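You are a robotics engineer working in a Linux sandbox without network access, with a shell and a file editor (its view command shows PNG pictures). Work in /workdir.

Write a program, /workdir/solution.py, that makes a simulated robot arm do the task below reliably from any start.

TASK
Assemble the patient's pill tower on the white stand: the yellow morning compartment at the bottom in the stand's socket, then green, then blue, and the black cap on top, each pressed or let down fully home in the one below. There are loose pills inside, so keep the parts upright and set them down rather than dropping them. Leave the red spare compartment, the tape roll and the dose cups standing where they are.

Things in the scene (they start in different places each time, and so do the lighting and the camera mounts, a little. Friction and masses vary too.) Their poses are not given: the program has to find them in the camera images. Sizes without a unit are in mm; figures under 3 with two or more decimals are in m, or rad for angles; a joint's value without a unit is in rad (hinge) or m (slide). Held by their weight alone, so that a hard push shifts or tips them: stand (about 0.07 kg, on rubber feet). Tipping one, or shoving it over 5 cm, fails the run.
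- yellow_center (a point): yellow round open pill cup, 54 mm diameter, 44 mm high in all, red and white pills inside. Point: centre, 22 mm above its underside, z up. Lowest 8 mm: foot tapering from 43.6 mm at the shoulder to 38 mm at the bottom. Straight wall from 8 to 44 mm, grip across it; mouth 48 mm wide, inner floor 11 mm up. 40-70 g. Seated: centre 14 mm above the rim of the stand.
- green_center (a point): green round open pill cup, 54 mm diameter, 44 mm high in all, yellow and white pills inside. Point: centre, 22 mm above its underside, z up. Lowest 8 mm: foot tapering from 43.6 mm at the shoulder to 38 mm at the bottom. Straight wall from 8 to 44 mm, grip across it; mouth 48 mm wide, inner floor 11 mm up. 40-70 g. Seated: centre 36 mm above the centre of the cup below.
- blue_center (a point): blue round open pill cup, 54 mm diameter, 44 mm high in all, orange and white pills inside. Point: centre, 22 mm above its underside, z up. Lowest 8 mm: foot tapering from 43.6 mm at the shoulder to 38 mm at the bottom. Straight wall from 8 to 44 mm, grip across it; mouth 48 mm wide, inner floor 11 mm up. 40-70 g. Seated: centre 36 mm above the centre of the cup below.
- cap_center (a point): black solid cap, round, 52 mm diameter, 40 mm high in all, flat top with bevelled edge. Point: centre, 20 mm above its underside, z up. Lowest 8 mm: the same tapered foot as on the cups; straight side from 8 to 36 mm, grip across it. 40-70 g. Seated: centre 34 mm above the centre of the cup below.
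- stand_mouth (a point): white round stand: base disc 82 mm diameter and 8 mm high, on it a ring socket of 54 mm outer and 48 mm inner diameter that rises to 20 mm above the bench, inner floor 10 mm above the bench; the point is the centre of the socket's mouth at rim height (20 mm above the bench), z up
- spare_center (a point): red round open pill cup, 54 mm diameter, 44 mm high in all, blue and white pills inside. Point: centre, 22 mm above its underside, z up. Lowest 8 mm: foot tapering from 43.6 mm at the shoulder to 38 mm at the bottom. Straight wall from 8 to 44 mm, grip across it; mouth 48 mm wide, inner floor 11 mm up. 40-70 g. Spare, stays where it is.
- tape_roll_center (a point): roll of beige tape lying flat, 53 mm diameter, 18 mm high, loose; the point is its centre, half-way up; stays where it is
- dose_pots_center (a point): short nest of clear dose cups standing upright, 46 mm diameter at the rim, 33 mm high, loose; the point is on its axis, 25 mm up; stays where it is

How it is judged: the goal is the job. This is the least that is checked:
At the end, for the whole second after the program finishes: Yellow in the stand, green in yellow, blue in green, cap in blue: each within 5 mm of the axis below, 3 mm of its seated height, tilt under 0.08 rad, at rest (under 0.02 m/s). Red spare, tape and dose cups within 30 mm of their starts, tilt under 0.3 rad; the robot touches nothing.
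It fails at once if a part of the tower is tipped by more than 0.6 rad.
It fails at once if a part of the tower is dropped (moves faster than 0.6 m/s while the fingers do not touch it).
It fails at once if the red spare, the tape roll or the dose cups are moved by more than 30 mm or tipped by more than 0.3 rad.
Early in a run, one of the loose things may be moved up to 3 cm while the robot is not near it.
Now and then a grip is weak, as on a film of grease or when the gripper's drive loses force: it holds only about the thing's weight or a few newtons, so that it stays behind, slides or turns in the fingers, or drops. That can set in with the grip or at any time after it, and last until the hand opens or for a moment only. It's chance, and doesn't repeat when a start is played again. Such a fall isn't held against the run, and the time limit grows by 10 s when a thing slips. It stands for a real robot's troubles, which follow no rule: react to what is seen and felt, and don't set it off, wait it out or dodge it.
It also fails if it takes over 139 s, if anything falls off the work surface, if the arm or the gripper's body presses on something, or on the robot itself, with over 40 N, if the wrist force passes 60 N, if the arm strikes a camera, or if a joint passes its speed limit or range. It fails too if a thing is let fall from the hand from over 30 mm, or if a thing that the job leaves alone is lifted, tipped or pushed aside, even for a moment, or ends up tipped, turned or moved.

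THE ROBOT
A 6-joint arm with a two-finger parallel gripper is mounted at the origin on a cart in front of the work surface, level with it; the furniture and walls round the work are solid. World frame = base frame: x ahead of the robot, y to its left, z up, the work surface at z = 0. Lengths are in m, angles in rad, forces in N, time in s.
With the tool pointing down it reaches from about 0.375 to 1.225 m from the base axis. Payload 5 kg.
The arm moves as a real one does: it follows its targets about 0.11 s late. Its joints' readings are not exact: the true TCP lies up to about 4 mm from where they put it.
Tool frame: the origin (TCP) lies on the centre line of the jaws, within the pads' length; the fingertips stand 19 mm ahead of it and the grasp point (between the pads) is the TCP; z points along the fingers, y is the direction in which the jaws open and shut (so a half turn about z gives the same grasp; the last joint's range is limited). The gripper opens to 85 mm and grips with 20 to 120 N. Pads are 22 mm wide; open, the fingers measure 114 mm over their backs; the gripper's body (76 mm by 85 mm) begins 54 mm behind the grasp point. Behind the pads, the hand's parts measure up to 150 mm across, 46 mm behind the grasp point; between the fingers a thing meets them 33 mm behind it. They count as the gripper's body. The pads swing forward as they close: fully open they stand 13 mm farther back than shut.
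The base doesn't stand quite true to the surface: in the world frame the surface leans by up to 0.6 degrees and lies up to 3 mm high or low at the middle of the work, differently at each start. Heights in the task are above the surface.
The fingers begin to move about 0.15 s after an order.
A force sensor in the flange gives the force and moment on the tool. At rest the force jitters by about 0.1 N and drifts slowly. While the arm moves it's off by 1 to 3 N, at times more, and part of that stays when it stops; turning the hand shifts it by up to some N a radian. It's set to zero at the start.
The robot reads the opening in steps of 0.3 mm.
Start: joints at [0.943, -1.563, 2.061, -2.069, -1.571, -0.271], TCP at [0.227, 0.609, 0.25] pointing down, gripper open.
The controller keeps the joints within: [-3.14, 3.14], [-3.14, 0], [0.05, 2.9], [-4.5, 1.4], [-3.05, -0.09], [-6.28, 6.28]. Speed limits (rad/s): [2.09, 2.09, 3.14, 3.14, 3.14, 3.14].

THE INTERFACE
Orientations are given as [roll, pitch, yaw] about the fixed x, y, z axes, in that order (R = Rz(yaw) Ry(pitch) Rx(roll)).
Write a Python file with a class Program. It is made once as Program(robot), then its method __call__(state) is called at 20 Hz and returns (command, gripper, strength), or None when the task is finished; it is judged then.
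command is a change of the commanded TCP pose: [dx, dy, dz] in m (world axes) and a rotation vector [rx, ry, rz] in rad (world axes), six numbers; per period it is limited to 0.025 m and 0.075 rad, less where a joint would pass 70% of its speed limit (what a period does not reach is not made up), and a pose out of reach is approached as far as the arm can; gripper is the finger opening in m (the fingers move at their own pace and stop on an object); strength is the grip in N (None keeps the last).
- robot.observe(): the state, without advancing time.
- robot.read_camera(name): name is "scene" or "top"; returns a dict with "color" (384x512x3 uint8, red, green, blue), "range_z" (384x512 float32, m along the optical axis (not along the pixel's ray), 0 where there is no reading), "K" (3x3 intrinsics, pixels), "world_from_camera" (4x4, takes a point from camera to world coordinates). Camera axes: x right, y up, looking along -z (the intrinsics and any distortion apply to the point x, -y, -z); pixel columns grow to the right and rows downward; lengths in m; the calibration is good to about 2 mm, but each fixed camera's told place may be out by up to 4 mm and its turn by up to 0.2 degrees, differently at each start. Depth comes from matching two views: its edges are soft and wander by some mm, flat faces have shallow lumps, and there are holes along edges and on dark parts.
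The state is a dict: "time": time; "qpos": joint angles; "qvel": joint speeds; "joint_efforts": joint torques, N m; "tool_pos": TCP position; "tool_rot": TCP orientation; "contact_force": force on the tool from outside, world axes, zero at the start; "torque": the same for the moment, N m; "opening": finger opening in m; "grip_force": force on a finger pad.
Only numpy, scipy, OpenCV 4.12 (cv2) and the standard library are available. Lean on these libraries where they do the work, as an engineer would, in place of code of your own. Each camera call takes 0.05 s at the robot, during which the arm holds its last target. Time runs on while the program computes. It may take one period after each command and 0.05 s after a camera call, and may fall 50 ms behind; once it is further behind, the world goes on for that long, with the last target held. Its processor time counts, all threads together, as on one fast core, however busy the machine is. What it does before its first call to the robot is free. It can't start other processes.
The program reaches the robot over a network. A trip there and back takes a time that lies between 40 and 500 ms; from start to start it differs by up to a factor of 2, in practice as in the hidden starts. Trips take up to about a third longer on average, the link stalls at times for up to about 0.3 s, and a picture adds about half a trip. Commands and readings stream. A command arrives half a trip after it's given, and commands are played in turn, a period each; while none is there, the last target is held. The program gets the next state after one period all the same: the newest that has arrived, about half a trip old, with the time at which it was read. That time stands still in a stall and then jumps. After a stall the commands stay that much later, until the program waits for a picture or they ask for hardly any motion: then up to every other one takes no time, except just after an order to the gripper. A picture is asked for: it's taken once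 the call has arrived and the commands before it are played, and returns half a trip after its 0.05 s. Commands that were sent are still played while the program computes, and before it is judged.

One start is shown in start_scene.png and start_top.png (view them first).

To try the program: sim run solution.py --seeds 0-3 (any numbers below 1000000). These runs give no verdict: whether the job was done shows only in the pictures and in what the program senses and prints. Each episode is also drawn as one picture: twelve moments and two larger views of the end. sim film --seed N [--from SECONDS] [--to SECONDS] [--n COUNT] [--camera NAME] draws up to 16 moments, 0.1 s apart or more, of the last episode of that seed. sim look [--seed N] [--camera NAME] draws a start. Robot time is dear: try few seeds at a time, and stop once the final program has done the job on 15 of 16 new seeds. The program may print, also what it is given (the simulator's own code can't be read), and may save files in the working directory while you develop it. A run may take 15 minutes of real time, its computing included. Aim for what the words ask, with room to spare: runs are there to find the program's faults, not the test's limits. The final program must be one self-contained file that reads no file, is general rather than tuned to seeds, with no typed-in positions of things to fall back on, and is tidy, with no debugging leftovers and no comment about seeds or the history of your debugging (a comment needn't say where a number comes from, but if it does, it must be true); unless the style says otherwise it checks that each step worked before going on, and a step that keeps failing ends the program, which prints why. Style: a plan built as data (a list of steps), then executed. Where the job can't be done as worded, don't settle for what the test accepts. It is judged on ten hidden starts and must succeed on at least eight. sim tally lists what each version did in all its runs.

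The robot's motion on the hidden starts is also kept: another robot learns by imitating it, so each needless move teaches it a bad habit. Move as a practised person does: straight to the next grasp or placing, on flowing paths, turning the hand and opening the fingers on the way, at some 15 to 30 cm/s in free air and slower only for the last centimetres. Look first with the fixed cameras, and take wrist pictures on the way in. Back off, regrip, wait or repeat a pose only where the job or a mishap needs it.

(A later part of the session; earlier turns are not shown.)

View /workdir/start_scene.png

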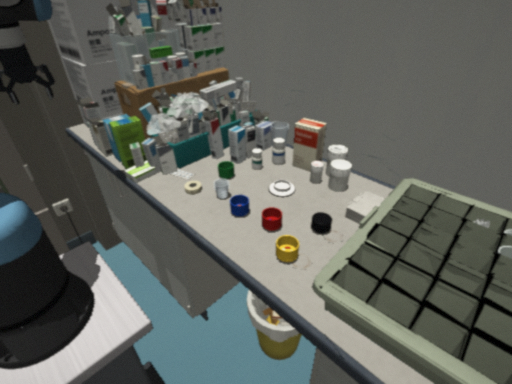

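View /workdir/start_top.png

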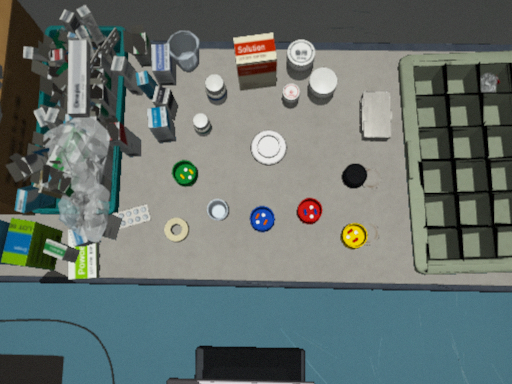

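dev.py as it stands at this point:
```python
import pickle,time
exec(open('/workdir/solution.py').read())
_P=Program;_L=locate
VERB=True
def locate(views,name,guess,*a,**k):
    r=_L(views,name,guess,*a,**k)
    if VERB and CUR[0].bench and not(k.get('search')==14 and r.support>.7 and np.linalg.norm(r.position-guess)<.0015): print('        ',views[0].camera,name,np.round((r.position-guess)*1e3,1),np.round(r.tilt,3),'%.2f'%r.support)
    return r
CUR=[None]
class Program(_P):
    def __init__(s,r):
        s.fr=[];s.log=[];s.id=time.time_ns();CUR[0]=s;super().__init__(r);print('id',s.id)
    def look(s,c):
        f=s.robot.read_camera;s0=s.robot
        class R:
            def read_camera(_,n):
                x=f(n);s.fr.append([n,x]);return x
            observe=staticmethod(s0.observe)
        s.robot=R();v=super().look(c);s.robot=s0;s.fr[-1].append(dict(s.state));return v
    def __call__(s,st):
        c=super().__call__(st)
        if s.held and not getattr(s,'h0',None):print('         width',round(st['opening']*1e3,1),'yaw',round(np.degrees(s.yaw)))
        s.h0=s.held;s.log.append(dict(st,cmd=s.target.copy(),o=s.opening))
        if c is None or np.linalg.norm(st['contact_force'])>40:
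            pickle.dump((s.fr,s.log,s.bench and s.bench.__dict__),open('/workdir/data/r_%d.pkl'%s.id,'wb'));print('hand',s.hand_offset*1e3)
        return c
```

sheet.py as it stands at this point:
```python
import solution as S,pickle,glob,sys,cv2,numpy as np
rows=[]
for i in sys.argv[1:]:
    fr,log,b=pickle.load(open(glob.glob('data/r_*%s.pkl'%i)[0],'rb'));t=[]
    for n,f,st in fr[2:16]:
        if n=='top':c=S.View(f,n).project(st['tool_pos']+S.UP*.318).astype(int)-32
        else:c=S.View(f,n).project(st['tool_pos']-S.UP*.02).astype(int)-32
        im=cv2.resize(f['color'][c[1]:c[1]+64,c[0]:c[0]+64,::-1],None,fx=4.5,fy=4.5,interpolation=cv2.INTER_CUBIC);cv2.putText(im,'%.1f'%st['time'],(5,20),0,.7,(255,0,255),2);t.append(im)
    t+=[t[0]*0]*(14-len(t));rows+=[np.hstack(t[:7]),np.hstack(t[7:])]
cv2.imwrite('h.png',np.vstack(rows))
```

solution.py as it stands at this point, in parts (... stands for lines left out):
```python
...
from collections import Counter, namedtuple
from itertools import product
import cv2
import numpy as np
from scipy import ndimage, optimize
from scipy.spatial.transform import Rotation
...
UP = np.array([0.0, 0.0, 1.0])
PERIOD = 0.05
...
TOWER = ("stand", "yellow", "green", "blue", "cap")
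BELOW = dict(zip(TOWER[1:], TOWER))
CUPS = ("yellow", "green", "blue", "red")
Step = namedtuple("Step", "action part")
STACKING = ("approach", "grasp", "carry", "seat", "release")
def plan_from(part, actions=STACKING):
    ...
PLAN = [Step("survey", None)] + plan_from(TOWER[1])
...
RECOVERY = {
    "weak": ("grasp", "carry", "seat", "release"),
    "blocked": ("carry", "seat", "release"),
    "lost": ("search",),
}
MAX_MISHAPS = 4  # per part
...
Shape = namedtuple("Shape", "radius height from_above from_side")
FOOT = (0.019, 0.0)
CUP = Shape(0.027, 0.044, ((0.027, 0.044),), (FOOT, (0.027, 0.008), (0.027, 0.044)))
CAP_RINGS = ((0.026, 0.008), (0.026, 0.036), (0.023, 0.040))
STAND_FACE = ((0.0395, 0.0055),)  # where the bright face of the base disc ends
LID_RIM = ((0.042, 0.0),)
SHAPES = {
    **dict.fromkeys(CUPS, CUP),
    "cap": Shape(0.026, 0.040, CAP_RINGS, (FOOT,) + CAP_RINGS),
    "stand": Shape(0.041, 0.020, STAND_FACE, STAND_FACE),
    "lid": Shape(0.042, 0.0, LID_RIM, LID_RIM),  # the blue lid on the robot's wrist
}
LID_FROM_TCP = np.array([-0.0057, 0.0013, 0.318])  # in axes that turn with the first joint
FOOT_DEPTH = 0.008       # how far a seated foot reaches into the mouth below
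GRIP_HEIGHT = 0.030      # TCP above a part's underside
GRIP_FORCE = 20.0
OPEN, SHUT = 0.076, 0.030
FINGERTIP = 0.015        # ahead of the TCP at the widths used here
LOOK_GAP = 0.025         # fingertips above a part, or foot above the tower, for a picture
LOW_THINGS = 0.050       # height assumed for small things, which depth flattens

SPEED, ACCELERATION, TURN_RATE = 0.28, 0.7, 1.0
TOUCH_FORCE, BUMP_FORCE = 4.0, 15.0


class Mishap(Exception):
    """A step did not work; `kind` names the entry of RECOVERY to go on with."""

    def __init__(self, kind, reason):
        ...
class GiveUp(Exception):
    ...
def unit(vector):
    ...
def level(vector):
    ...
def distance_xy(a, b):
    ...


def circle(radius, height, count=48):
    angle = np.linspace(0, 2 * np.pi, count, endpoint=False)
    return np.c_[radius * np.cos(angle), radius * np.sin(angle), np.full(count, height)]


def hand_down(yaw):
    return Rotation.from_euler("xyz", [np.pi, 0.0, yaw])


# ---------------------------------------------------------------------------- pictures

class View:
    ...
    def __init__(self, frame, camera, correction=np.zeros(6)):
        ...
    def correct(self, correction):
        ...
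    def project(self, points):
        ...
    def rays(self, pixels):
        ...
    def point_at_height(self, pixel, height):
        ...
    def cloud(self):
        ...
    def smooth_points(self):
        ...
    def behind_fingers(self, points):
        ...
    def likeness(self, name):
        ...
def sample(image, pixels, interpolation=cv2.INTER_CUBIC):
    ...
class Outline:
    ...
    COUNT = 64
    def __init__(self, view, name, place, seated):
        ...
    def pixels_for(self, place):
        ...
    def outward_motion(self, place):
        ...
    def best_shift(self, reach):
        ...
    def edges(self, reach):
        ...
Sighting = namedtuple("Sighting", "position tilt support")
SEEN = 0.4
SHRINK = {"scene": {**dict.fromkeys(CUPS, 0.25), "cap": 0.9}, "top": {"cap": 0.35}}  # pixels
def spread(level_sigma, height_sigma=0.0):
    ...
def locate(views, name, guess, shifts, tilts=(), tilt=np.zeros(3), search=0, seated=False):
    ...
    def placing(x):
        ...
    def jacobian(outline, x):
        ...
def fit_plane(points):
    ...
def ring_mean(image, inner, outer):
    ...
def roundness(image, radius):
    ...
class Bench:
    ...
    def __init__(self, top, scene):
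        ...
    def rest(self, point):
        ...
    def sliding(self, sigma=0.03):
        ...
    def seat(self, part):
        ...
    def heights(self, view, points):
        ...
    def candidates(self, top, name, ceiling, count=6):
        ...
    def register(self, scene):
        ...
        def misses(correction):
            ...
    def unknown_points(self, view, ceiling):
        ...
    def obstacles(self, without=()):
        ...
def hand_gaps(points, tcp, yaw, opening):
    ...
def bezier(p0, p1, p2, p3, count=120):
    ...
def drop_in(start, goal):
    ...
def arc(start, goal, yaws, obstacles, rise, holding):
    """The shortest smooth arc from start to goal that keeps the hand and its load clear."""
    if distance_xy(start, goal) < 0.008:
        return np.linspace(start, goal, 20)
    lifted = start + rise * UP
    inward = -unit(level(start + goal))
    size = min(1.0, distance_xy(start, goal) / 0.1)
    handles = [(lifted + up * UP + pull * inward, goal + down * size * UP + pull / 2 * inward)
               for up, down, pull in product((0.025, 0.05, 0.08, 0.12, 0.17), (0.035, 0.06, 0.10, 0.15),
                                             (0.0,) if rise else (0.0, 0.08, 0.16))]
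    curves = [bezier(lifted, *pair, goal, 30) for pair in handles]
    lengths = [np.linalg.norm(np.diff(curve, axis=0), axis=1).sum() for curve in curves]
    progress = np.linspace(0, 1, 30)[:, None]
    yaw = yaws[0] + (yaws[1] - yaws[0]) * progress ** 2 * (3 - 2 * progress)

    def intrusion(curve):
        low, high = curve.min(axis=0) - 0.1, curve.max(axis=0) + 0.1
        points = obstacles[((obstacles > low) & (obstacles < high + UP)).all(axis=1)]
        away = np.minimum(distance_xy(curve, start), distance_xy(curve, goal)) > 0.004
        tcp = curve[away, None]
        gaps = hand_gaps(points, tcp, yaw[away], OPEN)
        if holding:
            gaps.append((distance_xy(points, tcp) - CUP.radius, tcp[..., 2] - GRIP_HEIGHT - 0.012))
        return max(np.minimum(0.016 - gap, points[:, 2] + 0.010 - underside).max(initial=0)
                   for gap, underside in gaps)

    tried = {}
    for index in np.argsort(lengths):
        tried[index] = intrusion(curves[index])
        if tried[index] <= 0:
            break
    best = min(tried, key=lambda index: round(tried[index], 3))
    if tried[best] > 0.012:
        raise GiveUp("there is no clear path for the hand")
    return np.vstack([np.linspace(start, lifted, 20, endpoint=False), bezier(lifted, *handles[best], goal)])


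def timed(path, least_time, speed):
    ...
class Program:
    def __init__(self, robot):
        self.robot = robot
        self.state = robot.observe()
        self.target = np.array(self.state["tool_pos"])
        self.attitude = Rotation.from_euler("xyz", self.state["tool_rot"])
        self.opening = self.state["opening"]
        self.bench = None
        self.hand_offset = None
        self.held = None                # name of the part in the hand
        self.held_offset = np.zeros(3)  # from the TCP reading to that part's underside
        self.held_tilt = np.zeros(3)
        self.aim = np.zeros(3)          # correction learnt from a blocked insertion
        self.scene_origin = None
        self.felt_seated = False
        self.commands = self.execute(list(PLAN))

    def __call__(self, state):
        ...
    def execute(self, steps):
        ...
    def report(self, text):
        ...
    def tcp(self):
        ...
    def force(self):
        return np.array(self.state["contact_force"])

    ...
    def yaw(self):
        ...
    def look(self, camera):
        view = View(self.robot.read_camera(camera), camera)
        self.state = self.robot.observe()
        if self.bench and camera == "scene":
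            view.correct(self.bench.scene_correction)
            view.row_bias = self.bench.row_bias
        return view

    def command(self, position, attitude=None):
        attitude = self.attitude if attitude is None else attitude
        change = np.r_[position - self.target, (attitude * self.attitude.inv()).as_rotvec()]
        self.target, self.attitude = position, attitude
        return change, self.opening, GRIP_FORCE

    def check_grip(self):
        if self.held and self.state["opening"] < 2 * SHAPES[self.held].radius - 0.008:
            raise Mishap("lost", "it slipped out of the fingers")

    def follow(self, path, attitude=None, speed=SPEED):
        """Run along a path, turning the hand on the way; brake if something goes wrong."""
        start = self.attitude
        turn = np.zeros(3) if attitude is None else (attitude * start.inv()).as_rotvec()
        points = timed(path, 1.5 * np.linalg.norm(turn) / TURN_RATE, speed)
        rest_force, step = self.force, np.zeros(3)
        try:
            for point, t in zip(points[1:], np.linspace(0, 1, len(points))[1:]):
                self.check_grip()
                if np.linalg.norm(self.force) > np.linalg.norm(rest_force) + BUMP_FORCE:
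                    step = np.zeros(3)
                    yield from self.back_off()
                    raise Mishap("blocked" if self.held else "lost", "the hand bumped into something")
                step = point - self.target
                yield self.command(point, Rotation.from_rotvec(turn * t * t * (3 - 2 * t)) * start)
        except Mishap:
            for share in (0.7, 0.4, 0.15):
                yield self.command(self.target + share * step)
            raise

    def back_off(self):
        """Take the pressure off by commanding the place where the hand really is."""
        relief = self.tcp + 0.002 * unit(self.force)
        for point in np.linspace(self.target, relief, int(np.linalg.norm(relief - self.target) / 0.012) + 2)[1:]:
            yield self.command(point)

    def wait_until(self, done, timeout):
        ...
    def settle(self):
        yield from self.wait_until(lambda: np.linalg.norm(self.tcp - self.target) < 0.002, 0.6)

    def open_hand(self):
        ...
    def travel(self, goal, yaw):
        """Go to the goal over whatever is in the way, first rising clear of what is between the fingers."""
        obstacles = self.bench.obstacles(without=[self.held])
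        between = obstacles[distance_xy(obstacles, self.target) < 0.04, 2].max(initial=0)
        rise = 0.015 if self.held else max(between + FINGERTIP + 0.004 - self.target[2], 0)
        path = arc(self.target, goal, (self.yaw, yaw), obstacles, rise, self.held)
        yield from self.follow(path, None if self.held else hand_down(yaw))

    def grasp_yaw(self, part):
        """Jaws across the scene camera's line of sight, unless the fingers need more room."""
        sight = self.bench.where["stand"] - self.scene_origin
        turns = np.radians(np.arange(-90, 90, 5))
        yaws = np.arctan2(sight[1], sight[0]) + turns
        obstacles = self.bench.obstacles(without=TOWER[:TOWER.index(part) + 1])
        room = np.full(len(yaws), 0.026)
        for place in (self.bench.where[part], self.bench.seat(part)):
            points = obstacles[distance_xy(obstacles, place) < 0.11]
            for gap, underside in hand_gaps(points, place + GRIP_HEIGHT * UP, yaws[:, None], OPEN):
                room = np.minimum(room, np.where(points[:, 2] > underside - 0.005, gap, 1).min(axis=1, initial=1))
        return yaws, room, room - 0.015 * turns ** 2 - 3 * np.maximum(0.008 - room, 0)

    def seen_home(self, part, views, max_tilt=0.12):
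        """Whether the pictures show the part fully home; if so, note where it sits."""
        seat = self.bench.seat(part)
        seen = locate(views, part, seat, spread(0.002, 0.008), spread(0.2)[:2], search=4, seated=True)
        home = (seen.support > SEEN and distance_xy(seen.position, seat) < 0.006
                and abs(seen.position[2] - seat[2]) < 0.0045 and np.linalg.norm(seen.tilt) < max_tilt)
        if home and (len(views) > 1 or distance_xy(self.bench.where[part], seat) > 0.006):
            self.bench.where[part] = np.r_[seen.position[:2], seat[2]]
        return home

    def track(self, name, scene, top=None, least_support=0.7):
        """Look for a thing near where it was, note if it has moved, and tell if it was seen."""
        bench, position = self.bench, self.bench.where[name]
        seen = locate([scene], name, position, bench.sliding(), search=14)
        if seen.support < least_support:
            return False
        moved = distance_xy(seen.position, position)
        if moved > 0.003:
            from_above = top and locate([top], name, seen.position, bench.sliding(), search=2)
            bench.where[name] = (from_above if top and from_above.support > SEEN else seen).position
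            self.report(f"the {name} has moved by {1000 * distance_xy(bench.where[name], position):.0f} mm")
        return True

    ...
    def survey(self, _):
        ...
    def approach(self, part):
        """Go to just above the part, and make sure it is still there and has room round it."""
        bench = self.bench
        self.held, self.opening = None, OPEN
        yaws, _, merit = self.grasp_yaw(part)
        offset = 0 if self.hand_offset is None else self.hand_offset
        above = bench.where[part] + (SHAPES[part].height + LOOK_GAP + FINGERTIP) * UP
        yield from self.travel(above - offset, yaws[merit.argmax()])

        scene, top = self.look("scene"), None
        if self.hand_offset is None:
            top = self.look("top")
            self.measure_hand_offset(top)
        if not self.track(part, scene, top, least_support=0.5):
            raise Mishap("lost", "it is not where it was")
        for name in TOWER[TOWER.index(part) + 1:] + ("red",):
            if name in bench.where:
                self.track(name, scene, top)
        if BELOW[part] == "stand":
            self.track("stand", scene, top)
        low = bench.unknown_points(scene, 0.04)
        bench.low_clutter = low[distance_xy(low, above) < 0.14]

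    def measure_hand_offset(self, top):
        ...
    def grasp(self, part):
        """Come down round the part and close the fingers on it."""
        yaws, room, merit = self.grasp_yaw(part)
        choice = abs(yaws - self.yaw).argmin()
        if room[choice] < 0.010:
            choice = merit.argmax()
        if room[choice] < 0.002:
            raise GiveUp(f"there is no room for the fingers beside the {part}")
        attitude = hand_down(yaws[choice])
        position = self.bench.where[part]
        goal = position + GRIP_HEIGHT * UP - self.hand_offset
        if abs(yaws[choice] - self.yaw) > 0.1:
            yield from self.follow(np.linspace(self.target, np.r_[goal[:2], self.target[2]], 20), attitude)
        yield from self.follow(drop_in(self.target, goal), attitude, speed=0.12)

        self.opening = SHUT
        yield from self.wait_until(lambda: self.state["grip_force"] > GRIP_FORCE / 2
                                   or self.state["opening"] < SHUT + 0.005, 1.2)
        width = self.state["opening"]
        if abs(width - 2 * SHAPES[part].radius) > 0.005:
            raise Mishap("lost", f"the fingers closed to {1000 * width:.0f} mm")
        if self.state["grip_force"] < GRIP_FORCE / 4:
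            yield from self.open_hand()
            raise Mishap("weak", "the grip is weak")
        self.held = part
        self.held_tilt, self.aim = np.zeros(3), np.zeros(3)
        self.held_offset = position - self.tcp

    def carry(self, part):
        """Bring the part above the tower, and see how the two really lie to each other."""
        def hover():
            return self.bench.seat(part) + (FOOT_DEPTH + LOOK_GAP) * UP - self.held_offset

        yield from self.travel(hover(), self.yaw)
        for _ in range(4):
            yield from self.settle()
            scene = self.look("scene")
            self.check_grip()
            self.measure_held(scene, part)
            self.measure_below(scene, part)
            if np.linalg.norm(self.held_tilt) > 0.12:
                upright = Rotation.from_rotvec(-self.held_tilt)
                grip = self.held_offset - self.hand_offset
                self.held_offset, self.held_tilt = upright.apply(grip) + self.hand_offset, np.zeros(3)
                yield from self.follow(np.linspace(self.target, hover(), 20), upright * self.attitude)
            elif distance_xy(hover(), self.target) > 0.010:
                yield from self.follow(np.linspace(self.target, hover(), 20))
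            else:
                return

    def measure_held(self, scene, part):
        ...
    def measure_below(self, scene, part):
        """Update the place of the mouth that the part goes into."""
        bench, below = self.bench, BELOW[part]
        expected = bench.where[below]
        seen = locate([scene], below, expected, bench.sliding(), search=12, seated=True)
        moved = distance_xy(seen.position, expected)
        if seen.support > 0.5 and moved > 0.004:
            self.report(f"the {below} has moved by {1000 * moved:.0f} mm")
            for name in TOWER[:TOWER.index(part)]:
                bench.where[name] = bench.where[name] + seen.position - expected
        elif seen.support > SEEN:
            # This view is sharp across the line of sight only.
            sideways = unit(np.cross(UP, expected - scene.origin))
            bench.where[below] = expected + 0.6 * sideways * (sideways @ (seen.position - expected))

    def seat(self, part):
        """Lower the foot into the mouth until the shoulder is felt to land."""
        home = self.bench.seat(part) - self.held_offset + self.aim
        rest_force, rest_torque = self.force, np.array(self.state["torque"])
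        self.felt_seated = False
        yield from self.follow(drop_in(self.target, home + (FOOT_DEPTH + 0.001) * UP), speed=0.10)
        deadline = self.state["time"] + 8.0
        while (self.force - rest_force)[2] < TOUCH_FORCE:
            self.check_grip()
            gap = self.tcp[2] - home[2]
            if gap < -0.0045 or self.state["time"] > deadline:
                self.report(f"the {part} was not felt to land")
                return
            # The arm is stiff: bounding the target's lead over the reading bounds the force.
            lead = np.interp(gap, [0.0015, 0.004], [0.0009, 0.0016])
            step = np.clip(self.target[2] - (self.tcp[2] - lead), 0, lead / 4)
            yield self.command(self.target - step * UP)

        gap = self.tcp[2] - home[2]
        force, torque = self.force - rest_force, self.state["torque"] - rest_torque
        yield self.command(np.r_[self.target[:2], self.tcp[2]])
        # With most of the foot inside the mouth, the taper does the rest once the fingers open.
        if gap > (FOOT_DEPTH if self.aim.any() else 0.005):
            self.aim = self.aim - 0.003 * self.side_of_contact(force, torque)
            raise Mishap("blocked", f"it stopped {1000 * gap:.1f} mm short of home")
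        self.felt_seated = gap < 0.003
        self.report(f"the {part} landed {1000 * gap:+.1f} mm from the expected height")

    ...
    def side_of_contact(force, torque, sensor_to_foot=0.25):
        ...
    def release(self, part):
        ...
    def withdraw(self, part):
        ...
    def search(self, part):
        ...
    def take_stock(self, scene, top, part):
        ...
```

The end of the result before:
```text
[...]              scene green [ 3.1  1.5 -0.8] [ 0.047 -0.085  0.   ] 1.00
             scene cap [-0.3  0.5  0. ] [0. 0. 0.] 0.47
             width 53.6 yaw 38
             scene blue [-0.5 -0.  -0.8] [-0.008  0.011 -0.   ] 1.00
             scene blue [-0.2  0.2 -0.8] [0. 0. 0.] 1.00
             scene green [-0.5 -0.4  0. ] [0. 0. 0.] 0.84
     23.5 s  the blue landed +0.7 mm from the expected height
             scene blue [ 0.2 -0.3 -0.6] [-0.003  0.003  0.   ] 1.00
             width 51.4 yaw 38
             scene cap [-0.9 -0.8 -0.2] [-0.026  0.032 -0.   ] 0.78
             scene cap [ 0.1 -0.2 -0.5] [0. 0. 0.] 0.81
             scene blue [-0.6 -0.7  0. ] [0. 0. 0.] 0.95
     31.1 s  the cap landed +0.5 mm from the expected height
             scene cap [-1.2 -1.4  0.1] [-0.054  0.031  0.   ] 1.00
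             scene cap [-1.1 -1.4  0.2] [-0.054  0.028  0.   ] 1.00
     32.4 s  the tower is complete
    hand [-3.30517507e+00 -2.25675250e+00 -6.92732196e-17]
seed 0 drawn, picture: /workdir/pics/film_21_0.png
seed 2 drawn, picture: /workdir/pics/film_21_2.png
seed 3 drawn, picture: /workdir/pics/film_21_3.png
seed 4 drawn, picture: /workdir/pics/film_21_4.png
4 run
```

```bash
cd /workdir; python3 sheet.py 491904 181332; cat > pl.py <<'E'
import pickle,glob,sys,cv2,numpy as np
rows=[]
for i in sys.argv[1:]:
    fr,log,b=pickle.load(open(glob.glob('data/r_*%s.pkl'%i)[0],'rb'));t=np.array([l['time'] for l in log]);P=np.array([l['tool_pos'] for l in log]);F=np.array([l['contact_force'] for l in log])
    v=np.linalg.norm(P[2:]-P[:-2],axis=1)/np.maximum(t[2:]-t[:-2],.05);im=np.full((420,2000,3),255,'u1')
    def c(t,y,col):cv2.polylines(im,[np.c_[t*44,400-y].astype('i4')],False,col,1,cv2.LINE_AA)
    for k in range(0,45):cv2.line(im,(k*44,0),(k*44,420),(230,230,230));cv2.putText(im,str(k),(k*44,415),0,.4,0)
    c(t,P[:,2]*1500,(0,0,0));c(t[1:-1],v*1000,(255,0,0));c(t,F[:,2]*8+30,(0,0,255));c(t,np.linalg.norm(F[:,:2],axis=1)*8+30,(255,0,255));c(t,np.array([l['opening'] for l in log])*4000,(0,160,0));c(t,np.array([l['grip_force'] for l in log])*4+300,(0,160,200));rows.append(im)
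cv2.imwrite('p.png',np.vstack(rows))
E
python3 pl.py 491904 181332 608317
```

View /workdir/p.png

View /workdir/pics/film_21_0.png

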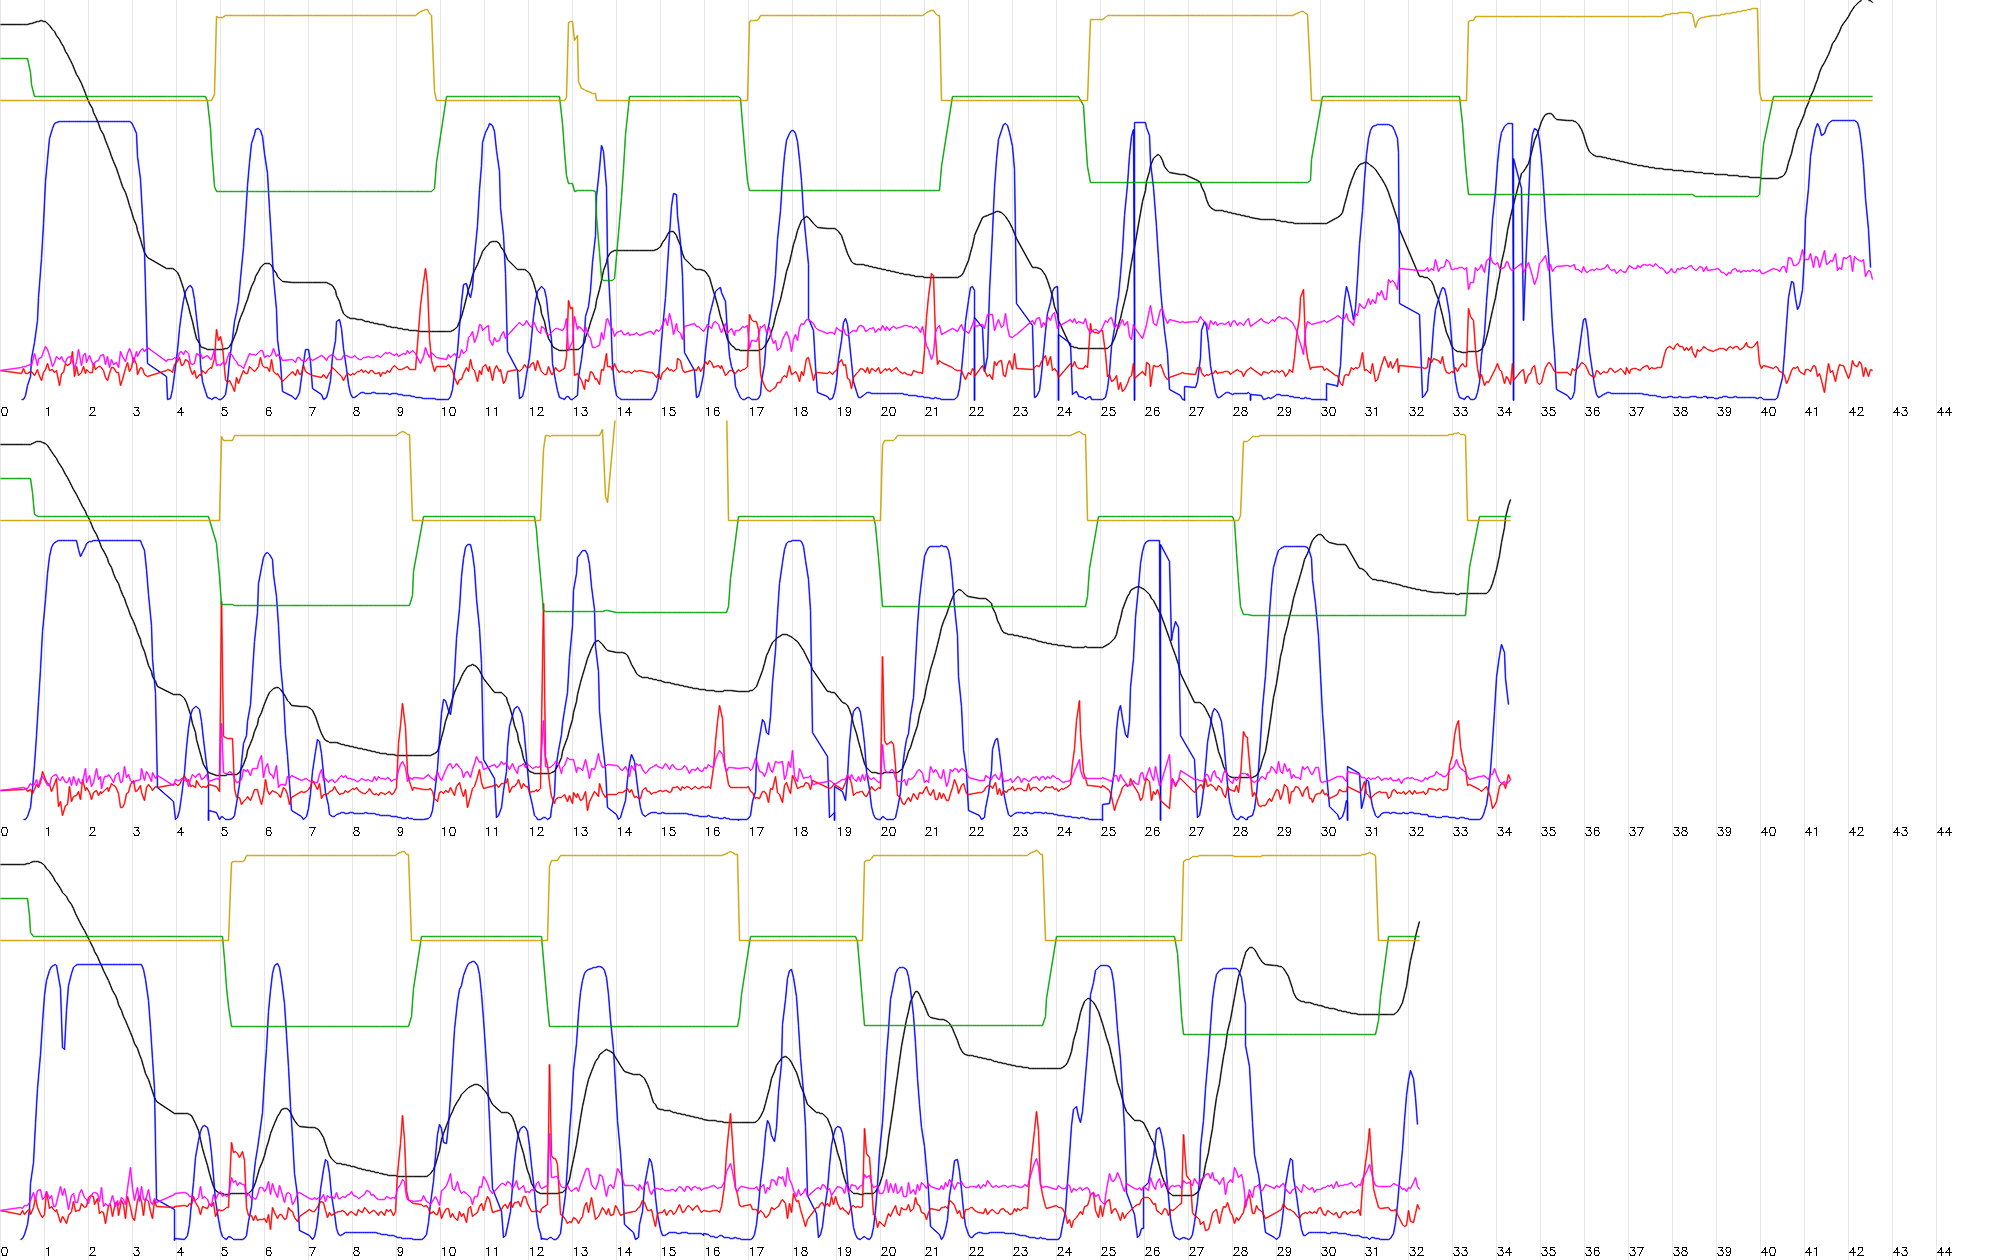

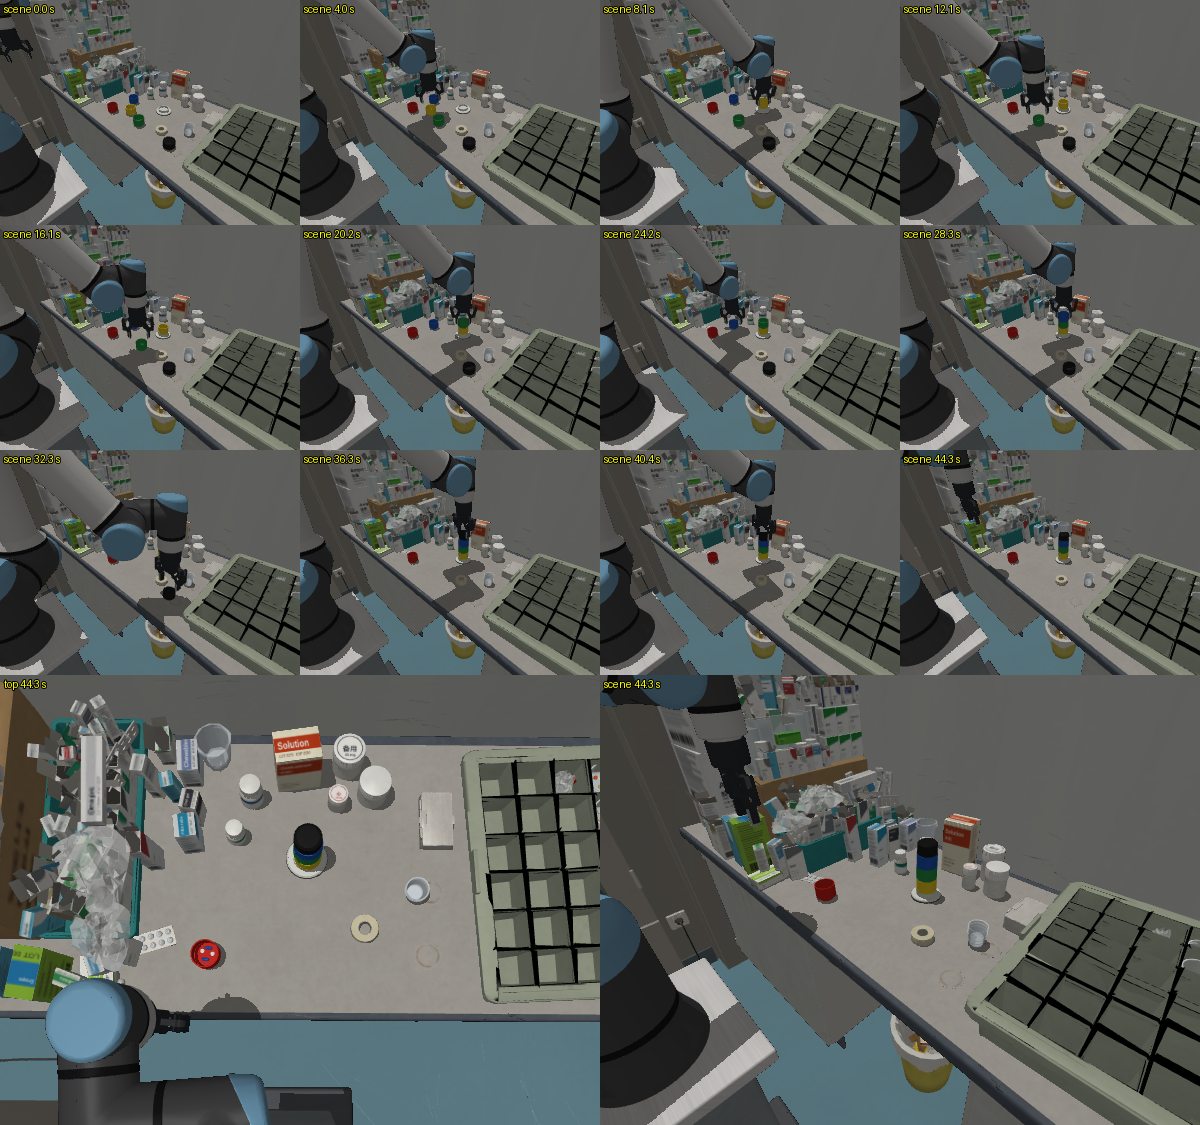

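```bash
cd /workdir; cat > ed.py <<'E'
s=open('solution.py').read()
def rep(a,b):
    global s
    assert s.count(a)==1,(s.count(a),a);s=s.replace(a,b)
def between(a,b,new):
    global s
    i=s.index(a);j=s.index(b,i) if b else len(s);s=s[:i]+new+s[j:]
def save():open('solution.py','w').write(s)
E
cat ed.py - > e1.py <<'E'
rep("0.28, 0.7, 1.0","0.28, 0.7, 1.2")
rep('''        return np.array(self.state["contact_force"])''','''        """Force on the tool, less the sensor's drift up to the last picture."""
        return self.state["contact_force"] - self.force_drift''')
rep('''        self.bench = None
''','''        self.force_drift = np.zeros(3)
        self.bench = None
''')
rep('''        self.state = self.robot.observe()
        if self.bench''','''        self.state = self.robot.observe()
        self.force_drift = np.array(self.state["contact_force"])
        if self.bench''')
between("        points = timed(path, 1.5","    def back_off",'''        points = timed(path, 2 * np.linalg.norm(turn) / TURN_RATE, speed)
        # The turn starts late, when the fingers have left their surroundings.
        progress = np.clip((np.linspace(0, 1, len(points)) - 0.2) / 0.75, 0, 1)
        limit, step = np.linalg.norm(self.force) + BUMP_FORCE, np.zeros(3)
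        for point, share in zip(points[1:], smoothstep(progress[1:])):
            if np.linalg.norm(self.force) > limit:
                yield from self.back_off()
                raise Mishap("blocked" if self.held else "lost", "the hand bumped into something")
            if self.grip_is_lost():
                for braking in (0.7, 0.4, 0.15):
                    yield self.command(self.target + braking * step)
                self.check_grip()
            step = point - self.target
            yield self.command(point, Rotation.from_rotvec(turn * share) * start)

''')
between("    def check_grip","    def follow",'''    def grip_is_lost(self):
        return self.held and self.state["opening"] < 2 * SHAPES[self.held].radius - 0.008

    def check_grip(self):
        if self.grip_is_lost():
            raise Mishap("lost", "it slipped out of the fingers")

''')
rep("                self.check_grip()\n            step = point",'                raise Mishap("lost", "it slipped out of the fingers")\n            step = point')
rep('''def hand_down(''','''def smoothstep(t):
    return t * t * (3 - 2 * t)


def hand_down(''')
rep('''    progress = np.linspace(0, 1, 30)[:, None]
    yaw = yaws[0] + (yaws[1] - yaws[0]) * progress ** 2 * (3 - 2 * progress)
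''','''    yaw = yaws[0] + (yaws[1] - yaws[0]) * smoothstep(np.linspace(0, 1, 30)[:, None])
''')
rep("self.tcp - self.target) < 0.002, 0.6)","self.tcp - self.target) < 0.005, 0.6)")
rep("        yield from self.follow(path, None if self.held else hand_down(yaw))","        swung = Rotation.from_rotvec((yaw - self.yaw) * UP) * self.attitude\n        yield from self.follow(path, swung if self.held else hand_down(yaw))")
between("    def grasp_yaw","    def seen_home",'''    def best_yaw(self, part, place, keep=None):
        """The hand's yaw for holding the part at the place, and the room this leaves the fingers.

        Jaws across the scene camera's line of sight show the part best, so the hand turns from
        that only to gain room. The yaw `keep` is returned if it leaves room enough.
        """
        sight = self.bench.where["stand"] - self.scene_origin
        turns = np.radians(np.arange(-90, 90, 5))
        yaws = np.arctan2(sight[1], sight[0]) + turns
        if keep is not None:
            yaws, turns = np.r_[yaws, keep], np.r_[turns, np.pi]
        points = self.bench.obstacles(without=TOWER[:TOWER.index(part) + 1])
        points = points[distance_xy(points, place) < 0.11]
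        room = np.full(len(yaws), 0.022)
        for gap, underside in hand_gaps(points, place + GRIP_HEIGHT * UP, yaws[:, None], OPEN):
            in_the_way = points[:, 2] > underside - 0.005
            room = np.minimum(room, gap[:, in_the_way].min(axis=1, initial=1))
        merit = room - 0.015 * turns ** 2 - 3 * np.maximum(0.008 - room, 0)
        best = -1 if keep is not None and room[-1] > 0.010 else merit.argmax()
        return yaws[best], room[best]

''')
rep("        yaws, _, merit = self.grasp_yaw(part)\n","        yaw, _ = self.best_yaw(part, bench.where[part])\n")
rep("yaws[merit.argmax()])","yaw)")
between("        yaws, room, merit = self.grasp_yaw(part)","        self.opening = SHUT",'''        position = self.bench.where[part]
        yaw, room = self.best_yaw(part, position, keep=self.yaw)
        if room < 0.002:
            raise GiveUp(f"there is no room for the fingers beside the {part}")
        goal = position + GRIP_HEIGHT * UP - self.hand_offset
        if abs(yaw - self.yaw) > 0.1 or distance_xy(goal, self.target) > 0.015:
            yield from self.follow(np.linspace(self.target, np.r_[goal[:2], self.target[2]], 20), hand_down(yaw))
        yield from self.follow(drop_in(self.target, goal), hand_down(yaw), speed=0.12)

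''')
rep("self.travel(hover(), self.yaw)","self.travel(hover(), self.best_yaw(part, self.bench.seat(part))[0])")
rep("if moved > 0.003:","if moved > 0.0045:")
rep("moved > 0.004:\n            self.report(f\"the {below}","moved > 0.005:\n            self.report(f\"the {below}")
between("        rest_force, rest_torque = self.force","        yield self.command(np.r_[self.target[:2], self.tcp[2]])",'''        rest_torque = np.array(self.state["torque"])
        self.felt_seated = False
        yield from self.follow(drop_in(self.target, home + (FOOT_DEPTH + 0.001) * UP), speed=0.10)
        deadline = self.state["time"] + 8.0
        while True:
            self.check_grip()
            gap = self.tcp[2] - home[2]
            # At the expected height a light push counts too, as a weak grip passes on no more.
            if self.force[2] > (TOUCH_FORCE if gap > 0 else TOUCH_FORCE / 2):
                break
            if gap < -0.0045 or self.state["time"] > deadline:
                self.report(f"the {part} was not felt to land")
                return
            # The arm is stiff: bounding the target's lead over the reading bounds the force.
            lead = np.interp(gap, [0.0015, 0.004], [0.0014, 0.0024])
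            step = np.clip(self.target[2] - (self.tcp[2] - lead), 0, lead / 4)
            yield self.command(self.target - step * UP)

        force, torque = self.force, self.state["torque"] - rest_torque
''')
save()
E
python3 e1.py; sim run dev.py --seeds 5-12 | grep -v '^             \(scene\|top\) .* \[0. 0. 0.\] '
```

```text
seed 5: ran (30.19 s, 0.33 s of it while the program computed)
  peaks (forces smoothed over 0.04 s; joint_speed as a share of its limit): {'wrist_N': 20.83, 'joint_speed': 0.28}
  printed:
    id 1799221923362518289
      3.9 s  the green has moved by 23 mm
             width 53.6 yaw 41
             scene yellow [-1.9  0.6  0.5] [-0.022  0.026 -0.   ] 0.78
      8.5 s  the yellow landed +0.1 mm from the expected height
             scene yellow [ 1.4  1.5 -1.1] [ 0.056 -0.037  0.   ] 0.98
             width 53.6 yaw 41
             scene green [-1.   0.5 -1.3] [-0.009  0.01  -0.   ] 0.77
     14.5 s  the green landed +2.2 mm from the expected height
             scene green [ 0.7 -0.   0.1] [0.011 0.008 0.   ] 1.00
             width 54.1 yaw 41
             scene blue [ 0.5 -0.1 -0.4] [ 0.007 -0.008  0.   ] 0.98
     20.6 s  the blue landed +0.7 mm from the expected height
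             scene blue [ 2.2  2.6 -0.6] [ 0.082 -0.057  0.   ] 0.94
             width 51.1 yaw 36
             scene cap [-0.1 -1.3  0.7] [-0.021  0.024 -0.   ] 0.83
     27.3 s  the cap landed +0.6 mm from the expected height
             scene cap [0.9 1.4 0.9] [ 0.045 -0.024  0.   ] 0.98
             scene cap [1.  1.4 0.9] [ 0.046 -0.03   0.   ] 0.98
     28.8 s  the tower is complete
    hand [ 3.20569511e-01 -2.94960701e+00 -1.35938877e-16]
seed 6: ran (38.58 s, 0.23 s of it while the program computed)
  peaks (forces smoothed over 0.04 s; joint_speed as a share of its limit): {'wrist_N': 16.32, 'joint_speed': 0.31}
  printed:
    id 1799221923443041063
             width 54.1 yaw 55
      6.1 s  carry yellow: it slipped out of the fingers
             scene yellow [ -2.7  -3.9 -14.2] [-0.11   0.075  0.   ] 0.16
             scene yellow [ 23.9 -10.7  -0.1] [0.014 0.023 0.   ] 1.00
      7.0 s  the yellow has stayed behind
      8.2 s  the yellow has moved by 27 mm
             width 53.3 yaw 55
             scene yellow [-0.4 -1.1  0.9] [-0.022  0.026 -0.   ] 0.84
     13.4 s  the yellow landed +0.1 mm from the expected height
             scene yellow [1.4 1.7 0.1] [ 0.065 -0.033  0.   ] 1.00
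             width 54.1 yaw 40
             scene green [1.1 0.4 0.5] [ 0.023 -0.028  0.   ] 1.00
     21.6 s  the green landed -0.3 mm from the expected height
             scene green [ 1.5  1.5 -0.7] [ 0.052 -0.042  0.   ] 1.00
             width 53.0 yaw 40
             scene blue [1.7 1.1 0.6] [ 0.043 -0.052  0.   ] 1.00
     28.9 s  the blue landed +0.3 mm from the expected height
             scene blue [3.8 2.6 0.5] [ 0.094 -0.11   0.   ] 0.92
             width 51.4 yaw 40
             scene cap [-2.3 -1.4  2.3] [-0.056  0.066 -0.   ] 0.70
     35.6 s  the cap landed +0.2 mm from the expected height
             scene cap [1.6 0.9 0.9] [ 0.046 -0.039  0.   ] 1.00
             scene cap [1.7 1.1 0.9] [ 0.049 -0.045  0.   ] 1.00
     37.2 s  the tower is complete
    hand [ 2.27110674e+00 -3.81883115e+00  1.24399290e-17]
seed 7: ran (33.16 s, 0.23 s of it while the program computed)
  peaks (forces smoothed over 0.04 s; joint_speed as a share of its limit): {'wrist_N': 16.55, 'joint_speed': 0.3}
  printed:
    id 1799221923363640210
      4.8 s  the cap has moved by 26 mm
             width 54.1 yaw 38
             scene yellow [-0.3 -1.   0.3] [-0.017  0.022 -0.   ] 1.00
      9.0 s  the yellow landed +0.7 mm from the expected height
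             scene yellow [ 1.3  0.5 -0.1] [ 0.004 -0.04   0.   ] 1.00
             width 54.7 yaw 43
             scene green [-1.4 -1.3  0.1] [-0.04   0.051 -0.   ] 1.00
     15.5 s  the green landed +0.8 mm from the expected height
             scene green [ 0.9  1.2 -0.6] [ 0.038 -0.016  0.   ] 1.00
             width 53.9 yaw 38
             scene blue [-0.4  0.1 -0.4] [-0.006  0.008 -0.   ] 1.00
     22.8 s  the blue landed +0.2 mm from the expected height
             scene blue [ 1.5  0.3 -1.5] [ 0.033 -0.025  0.   ] 1.00
             width 51.4 yaw 38
             scene cap [-0.7 -0.8  0.7] [-0.021  0.027 -0.   ] 0.88
     30.3 s  the cap landed -3.8 mm from the expected height
             scene cap [-1.9 -2.   0.9] [-0.066  0.058  0.   ] 1.00
             scene cap [-1.7 -1.8  1. ] [-0.064  0.051  0.   ] 1.00
     31.8 s  the tower is complete
    hand [ 4.49970486e-01 -4.09043869e+00  3.90426490e-17]
seed 8: ran (33.67 s, 0.3 s of it while the program computed)
  peaks (forces smoothed over 0.04 s; joint_speed as a share of its limit): {'wrist_N': 14.64, 'joint_speed': 0.3}
  printed:
    id 1799221923544027941
      4.9 s  the yellow has moved by 17 mm
             width 54.4 yaw -3
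             scene yellow [-1.7 -1.2  1.2] [-0.042  0.057 -0.   ] 1.00
      9.7 s  the yellow landed +0.6 mm from the expected height
             scene yellow [1.6 0.  0.3] [ 0.002 -0.04   0.   ] 1.00
             width 53.6 yaw 37
             scene green [-0.3  0.5 -0.2] [ 0.001 -0.001  0.   ] 0.86
     17.4 s  the green landed +0.2 mm from the expected height
             scene green [ 1.9  0.8 -1.7] [ 0.038 -0.04   0.   ] 1.00
             width 52.5 yaw 37
             scene blue [ 0.2  0.3 -0.6] [ 0.007 -0.009  0.   ] 1.00
     24.3 s  the blue landed +0.2 mm from the expected height
             scene blue [ 1.6  1.2 -0.6] [ 0.047 -0.039  0.   ] 1.00
             width 51.1 yaw 37
             scene cap [-0.2 -0.1  1.5] [-0.006  0.008 -0.   ] 0.83
     30.9 s  the cap landed +0.5 mm from the expected height
             scene cap [-0.7 -1.3  0.7] [-0.045  0.02   0.   ] 0.98
             scene cap [-0.9 -1.4  0.7] [-0.051  0.023  0.   ] 1.00
     32.3 s  the tower is complete
    hand [-1.27514682e+00 -4.26676504e+00 -6.24149765e-17]
seed 9: ran (32.12 s, 0.16 s of it while the program computed)
  peaks (forces smoothed over 0.04 s; joint_speed as a share of its limit): {'wrist_N': 20.62, 'joint_speed': 0.31}
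  printed:
    id 1799221965092676870
      3.9 s  the stand has moved by 24 mm
             width 53.3 yaw 51
             scene yellow [-0.9 -0.5  1.2] [-0.021  0.027 -0.   ] 1.00
      8.3 s  the yellow landed +0.1 mm from the expected height
             scene yellow [ 1.7  1.1 -0.6] [ 0.049 -0.039  0.   ] 1.00
             width 53.9 yaw 33
             scene green [-1.  -1.1 -0.9] [-0.03   0.038 -0.   ] 1.00
     15.7 s  the green landed +0.4 mm from the expected height
             scene green [ 2.4  1.9 -0.8] [ 0.069 -0.073  0.   ] 1.00
             width 52.8 yaw 38
             scene blue [-0.4 -0.8  0.7] [-0.017  0.021 -0.   ] 1.00
     22.4 s  the blue landed +0.1 mm from the expected height
             scene blue [1.8 1.1 0.1] [ 0.046 -0.048  0.   ] 0.97
             width 51.1 yaw 38
             scene cap [-0.7 -2.2  2.1] [-0.04   0.051 -0.   ] 0.80
     29.4 s  the cap landed +0.1 mm from the expected height
             scene cap [-0.6 -0.4  1.5] [-0.015  0.021  0.   ] 1.00
             scene cap [-0.7 -0.3  1.6] [-0.012  0.021  0.   ] 1.00
     30.8 s  the tower is complete
    hand [ 6.60686063e+00 -1.29212393e+00  2.54710506e-17]
seed 10: ran (32.73 s, 0.23 s of it while the program computed)
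  peaks (forces smoothed over 0.04 s; joint_speed as a share of its limit): {'wrist_N': 14.7, 'joint_speed': 0.36}
  printed:
    id 1799221972266220470
      4.5 s  the cap has moved by 17 mm
             width 52.5 yaw 38
             scene yellow [ 0.   0.1 -0.4] [ 0.001 -0.002  0.   ] 1.00
      9.6 s  the yellow landed +0.4 mm from the expected height
             scene yellow [-0.4 -0.3  0.2] [-0.014  0.016  0.   ] 1.00
             width 53.0 yaw 38
             scene green [-0.1 -0.5  0.5] [-0.008  0.01  -0.   ] 1.00
     16.4 s  the green landed +0.3 mm from the expected height
             scene green [-0.2  1.2  0.1] [0.03  0.012 0.   ] 1.00
             width 53.6 yaw 38
             scene blue [ 0.1  0.8 -0.7] [ 0.011 -0.014  0.   ] 1.00
     23.0 s  the blue landed +0.6 mm from the expected height
             scene blue [ 1.1  0.6 -1. ] [ 0.034 -0.022  0.   ] 1.00
             width 51.4 yaw 38
             scene cap [-2.  -2.   1.7] [-0.058  0.075 -0.   ] 0.86
     30.0 s  the cap landed +0.4 mm from the expected height
             scene cap [-0.2 -0.9  1.9] [-0.038  0.003  0.   ] 1.00
             scene cap [-0.  -0.8  1.8] [-0.033 -0.     0.   ] 1.00
     31.3 s  the tower is complete
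    hand [-5.04931187e-01 -2.47016481e+00 -2.83236807e-17]
seed 11: ran (35.82 s, 0.17 s of it while the program computed)
  peaks (forces smoothed over 0.04 s; joint_speed as a share of its limit): {'wrist_N': 22.1, 'joint_speed': 0.36}
  printed:
    id 1799221978635436324
      4.6 s  the yellow has moved by 22 mm
             width 54.1 yaw 42
             scene yellow [-1.  -1.3  1.5] [-0.036  0.04  -0.   ] 1.00
      9.8 s  the yellow landed +1.0 mm from the expected height
             scene yellow [2.  1.8 0.9] [ 0.064 -0.058  0.   ] 1.00
             width 54.4 yaw 42
     13.7 s  carry green: it slipped out of the fingers
             scene green [-2.7  1.2  8.7] [-0.016  0.051  0.   ] 0.14
             scene green [ 4.1 -0.8  0. ] [ 0.007 -0.027  0.   ] 1.00
     14.7 s  the green has stayed behind
             width 52.2 yaw 42
             scene green [0.5 0.3 1.3] [ 0.014 -0.015  0.   ] 1.00
     20.1 s  the green landed +0.7 mm from the expected height
             scene green [0.3 0.8 1.9] [ 0.03  -0.005  0.   ] 1.00
             width 54.4 yaw 42
             scene blue [ 0.3 -0.4 -0.1] [-0.002  0.002 -0.   ] 0.98
     26.7 s  the blue landed +0.8 mm from the expected height
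             scene blue [1.3 0.1 0.1] [ 0.004 -0.04   0.   ] 0.98
             width 51.4 yaw 42
             scene cap [-0.8 -0.6 -1. ] [-0.022  0.025 -0.   ] 0.89
     33.1 s  the cap landed +2.9 mm from the expected height
             scene cap [ 0.6 -0.8  0.4] [-0.012 -0.009  0.   ] 0.98
             scene cap [ 0.2 -0.9  0.4] [-0.015  0.002  0.   ] 0.97
     34.5 s  the tower is complete
    hand [-3.26869428e+00 -2.25224750e+00  2.36334482e-17]
seed 12: ran (32.28 s, 0.18 s of it while the program computed)
  peaks (forces smoothed over 0.04 s; joint_speed as a share of its limit): {'wrist_N': 16.19, 'joint_speed': 0.32}
  printed:
    id 1799221986218522473
      4.3 s  the green has moved by 22 mm
             width 53.0 yaw 41
             scene yellow [ 0.5 -0.6  0.4] [ 0. -0.  0.] 0.83
      8.8 s  the yellow landed +0.3 mm from the expected height
             scene yellow [ 0.2 -0.  -0.3] [ 0.008 -0.001  0.   ] 0.98
             width 53.6 yaw 51
             scene green [ 0.3 -0.5 -0.3] [-0.001  0.002 -0.   ] 1.00
     15.1 s  the green landed +0.2 mm from the expected height
             scene green [ 1.6  0.7 -0.8] [ 0.028 -0.047  0.   ] 0.98
             width 53.9 yaw 41
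             scene blue [-1.1 -1.2 -1.3] [-0.035  0.04  -0.   ] 0.98
     22.3 s  the blue landed +0.0 mm from the expected height
             scene blue [ 2.1  0.2 -1.9] [ 0.021 -0.059  0.   ] 1.00
             width 51.4 yaw 41
             scene cap [-1.1 -1.8  2.1] [-0.045  0.052 -0.   ] 0.92
     29.4 s  the cap landed -0.0 mm from the expected height
             scene cap [-1.1 -1.1  0.2] [-0.047  0.028  0.   ] 0.98
             scene cap [-1.3 -1.4  0.5] [-0.056  0.035  0.   ] 1.00
     31.0 s  the tower is complete
    hand [-2.31446515e-01 -2.33813042e+00  1.00837753e-16]
seed 5 drawn, picture: /workdir/pics/film_29_5.png
seed 6 drawn, picture: /workdir/pics/film_29_6.png
seed 7 drawn, picture: /workdir/pics/film_29_7.png
seed 8 drawn, picture: /workdir/pics/film_29_8.png
seed 9 drawn, picture: /workdir/pics/film_29_9.png
seed 10 drawn, picture: /workdir/pics/film_29_10.png
seed 11 drawn, picture: /workdir/pics/film_29_11.png
seed 12 drawn, picture: /workdir/pics/film_29_12.png
8 run
```

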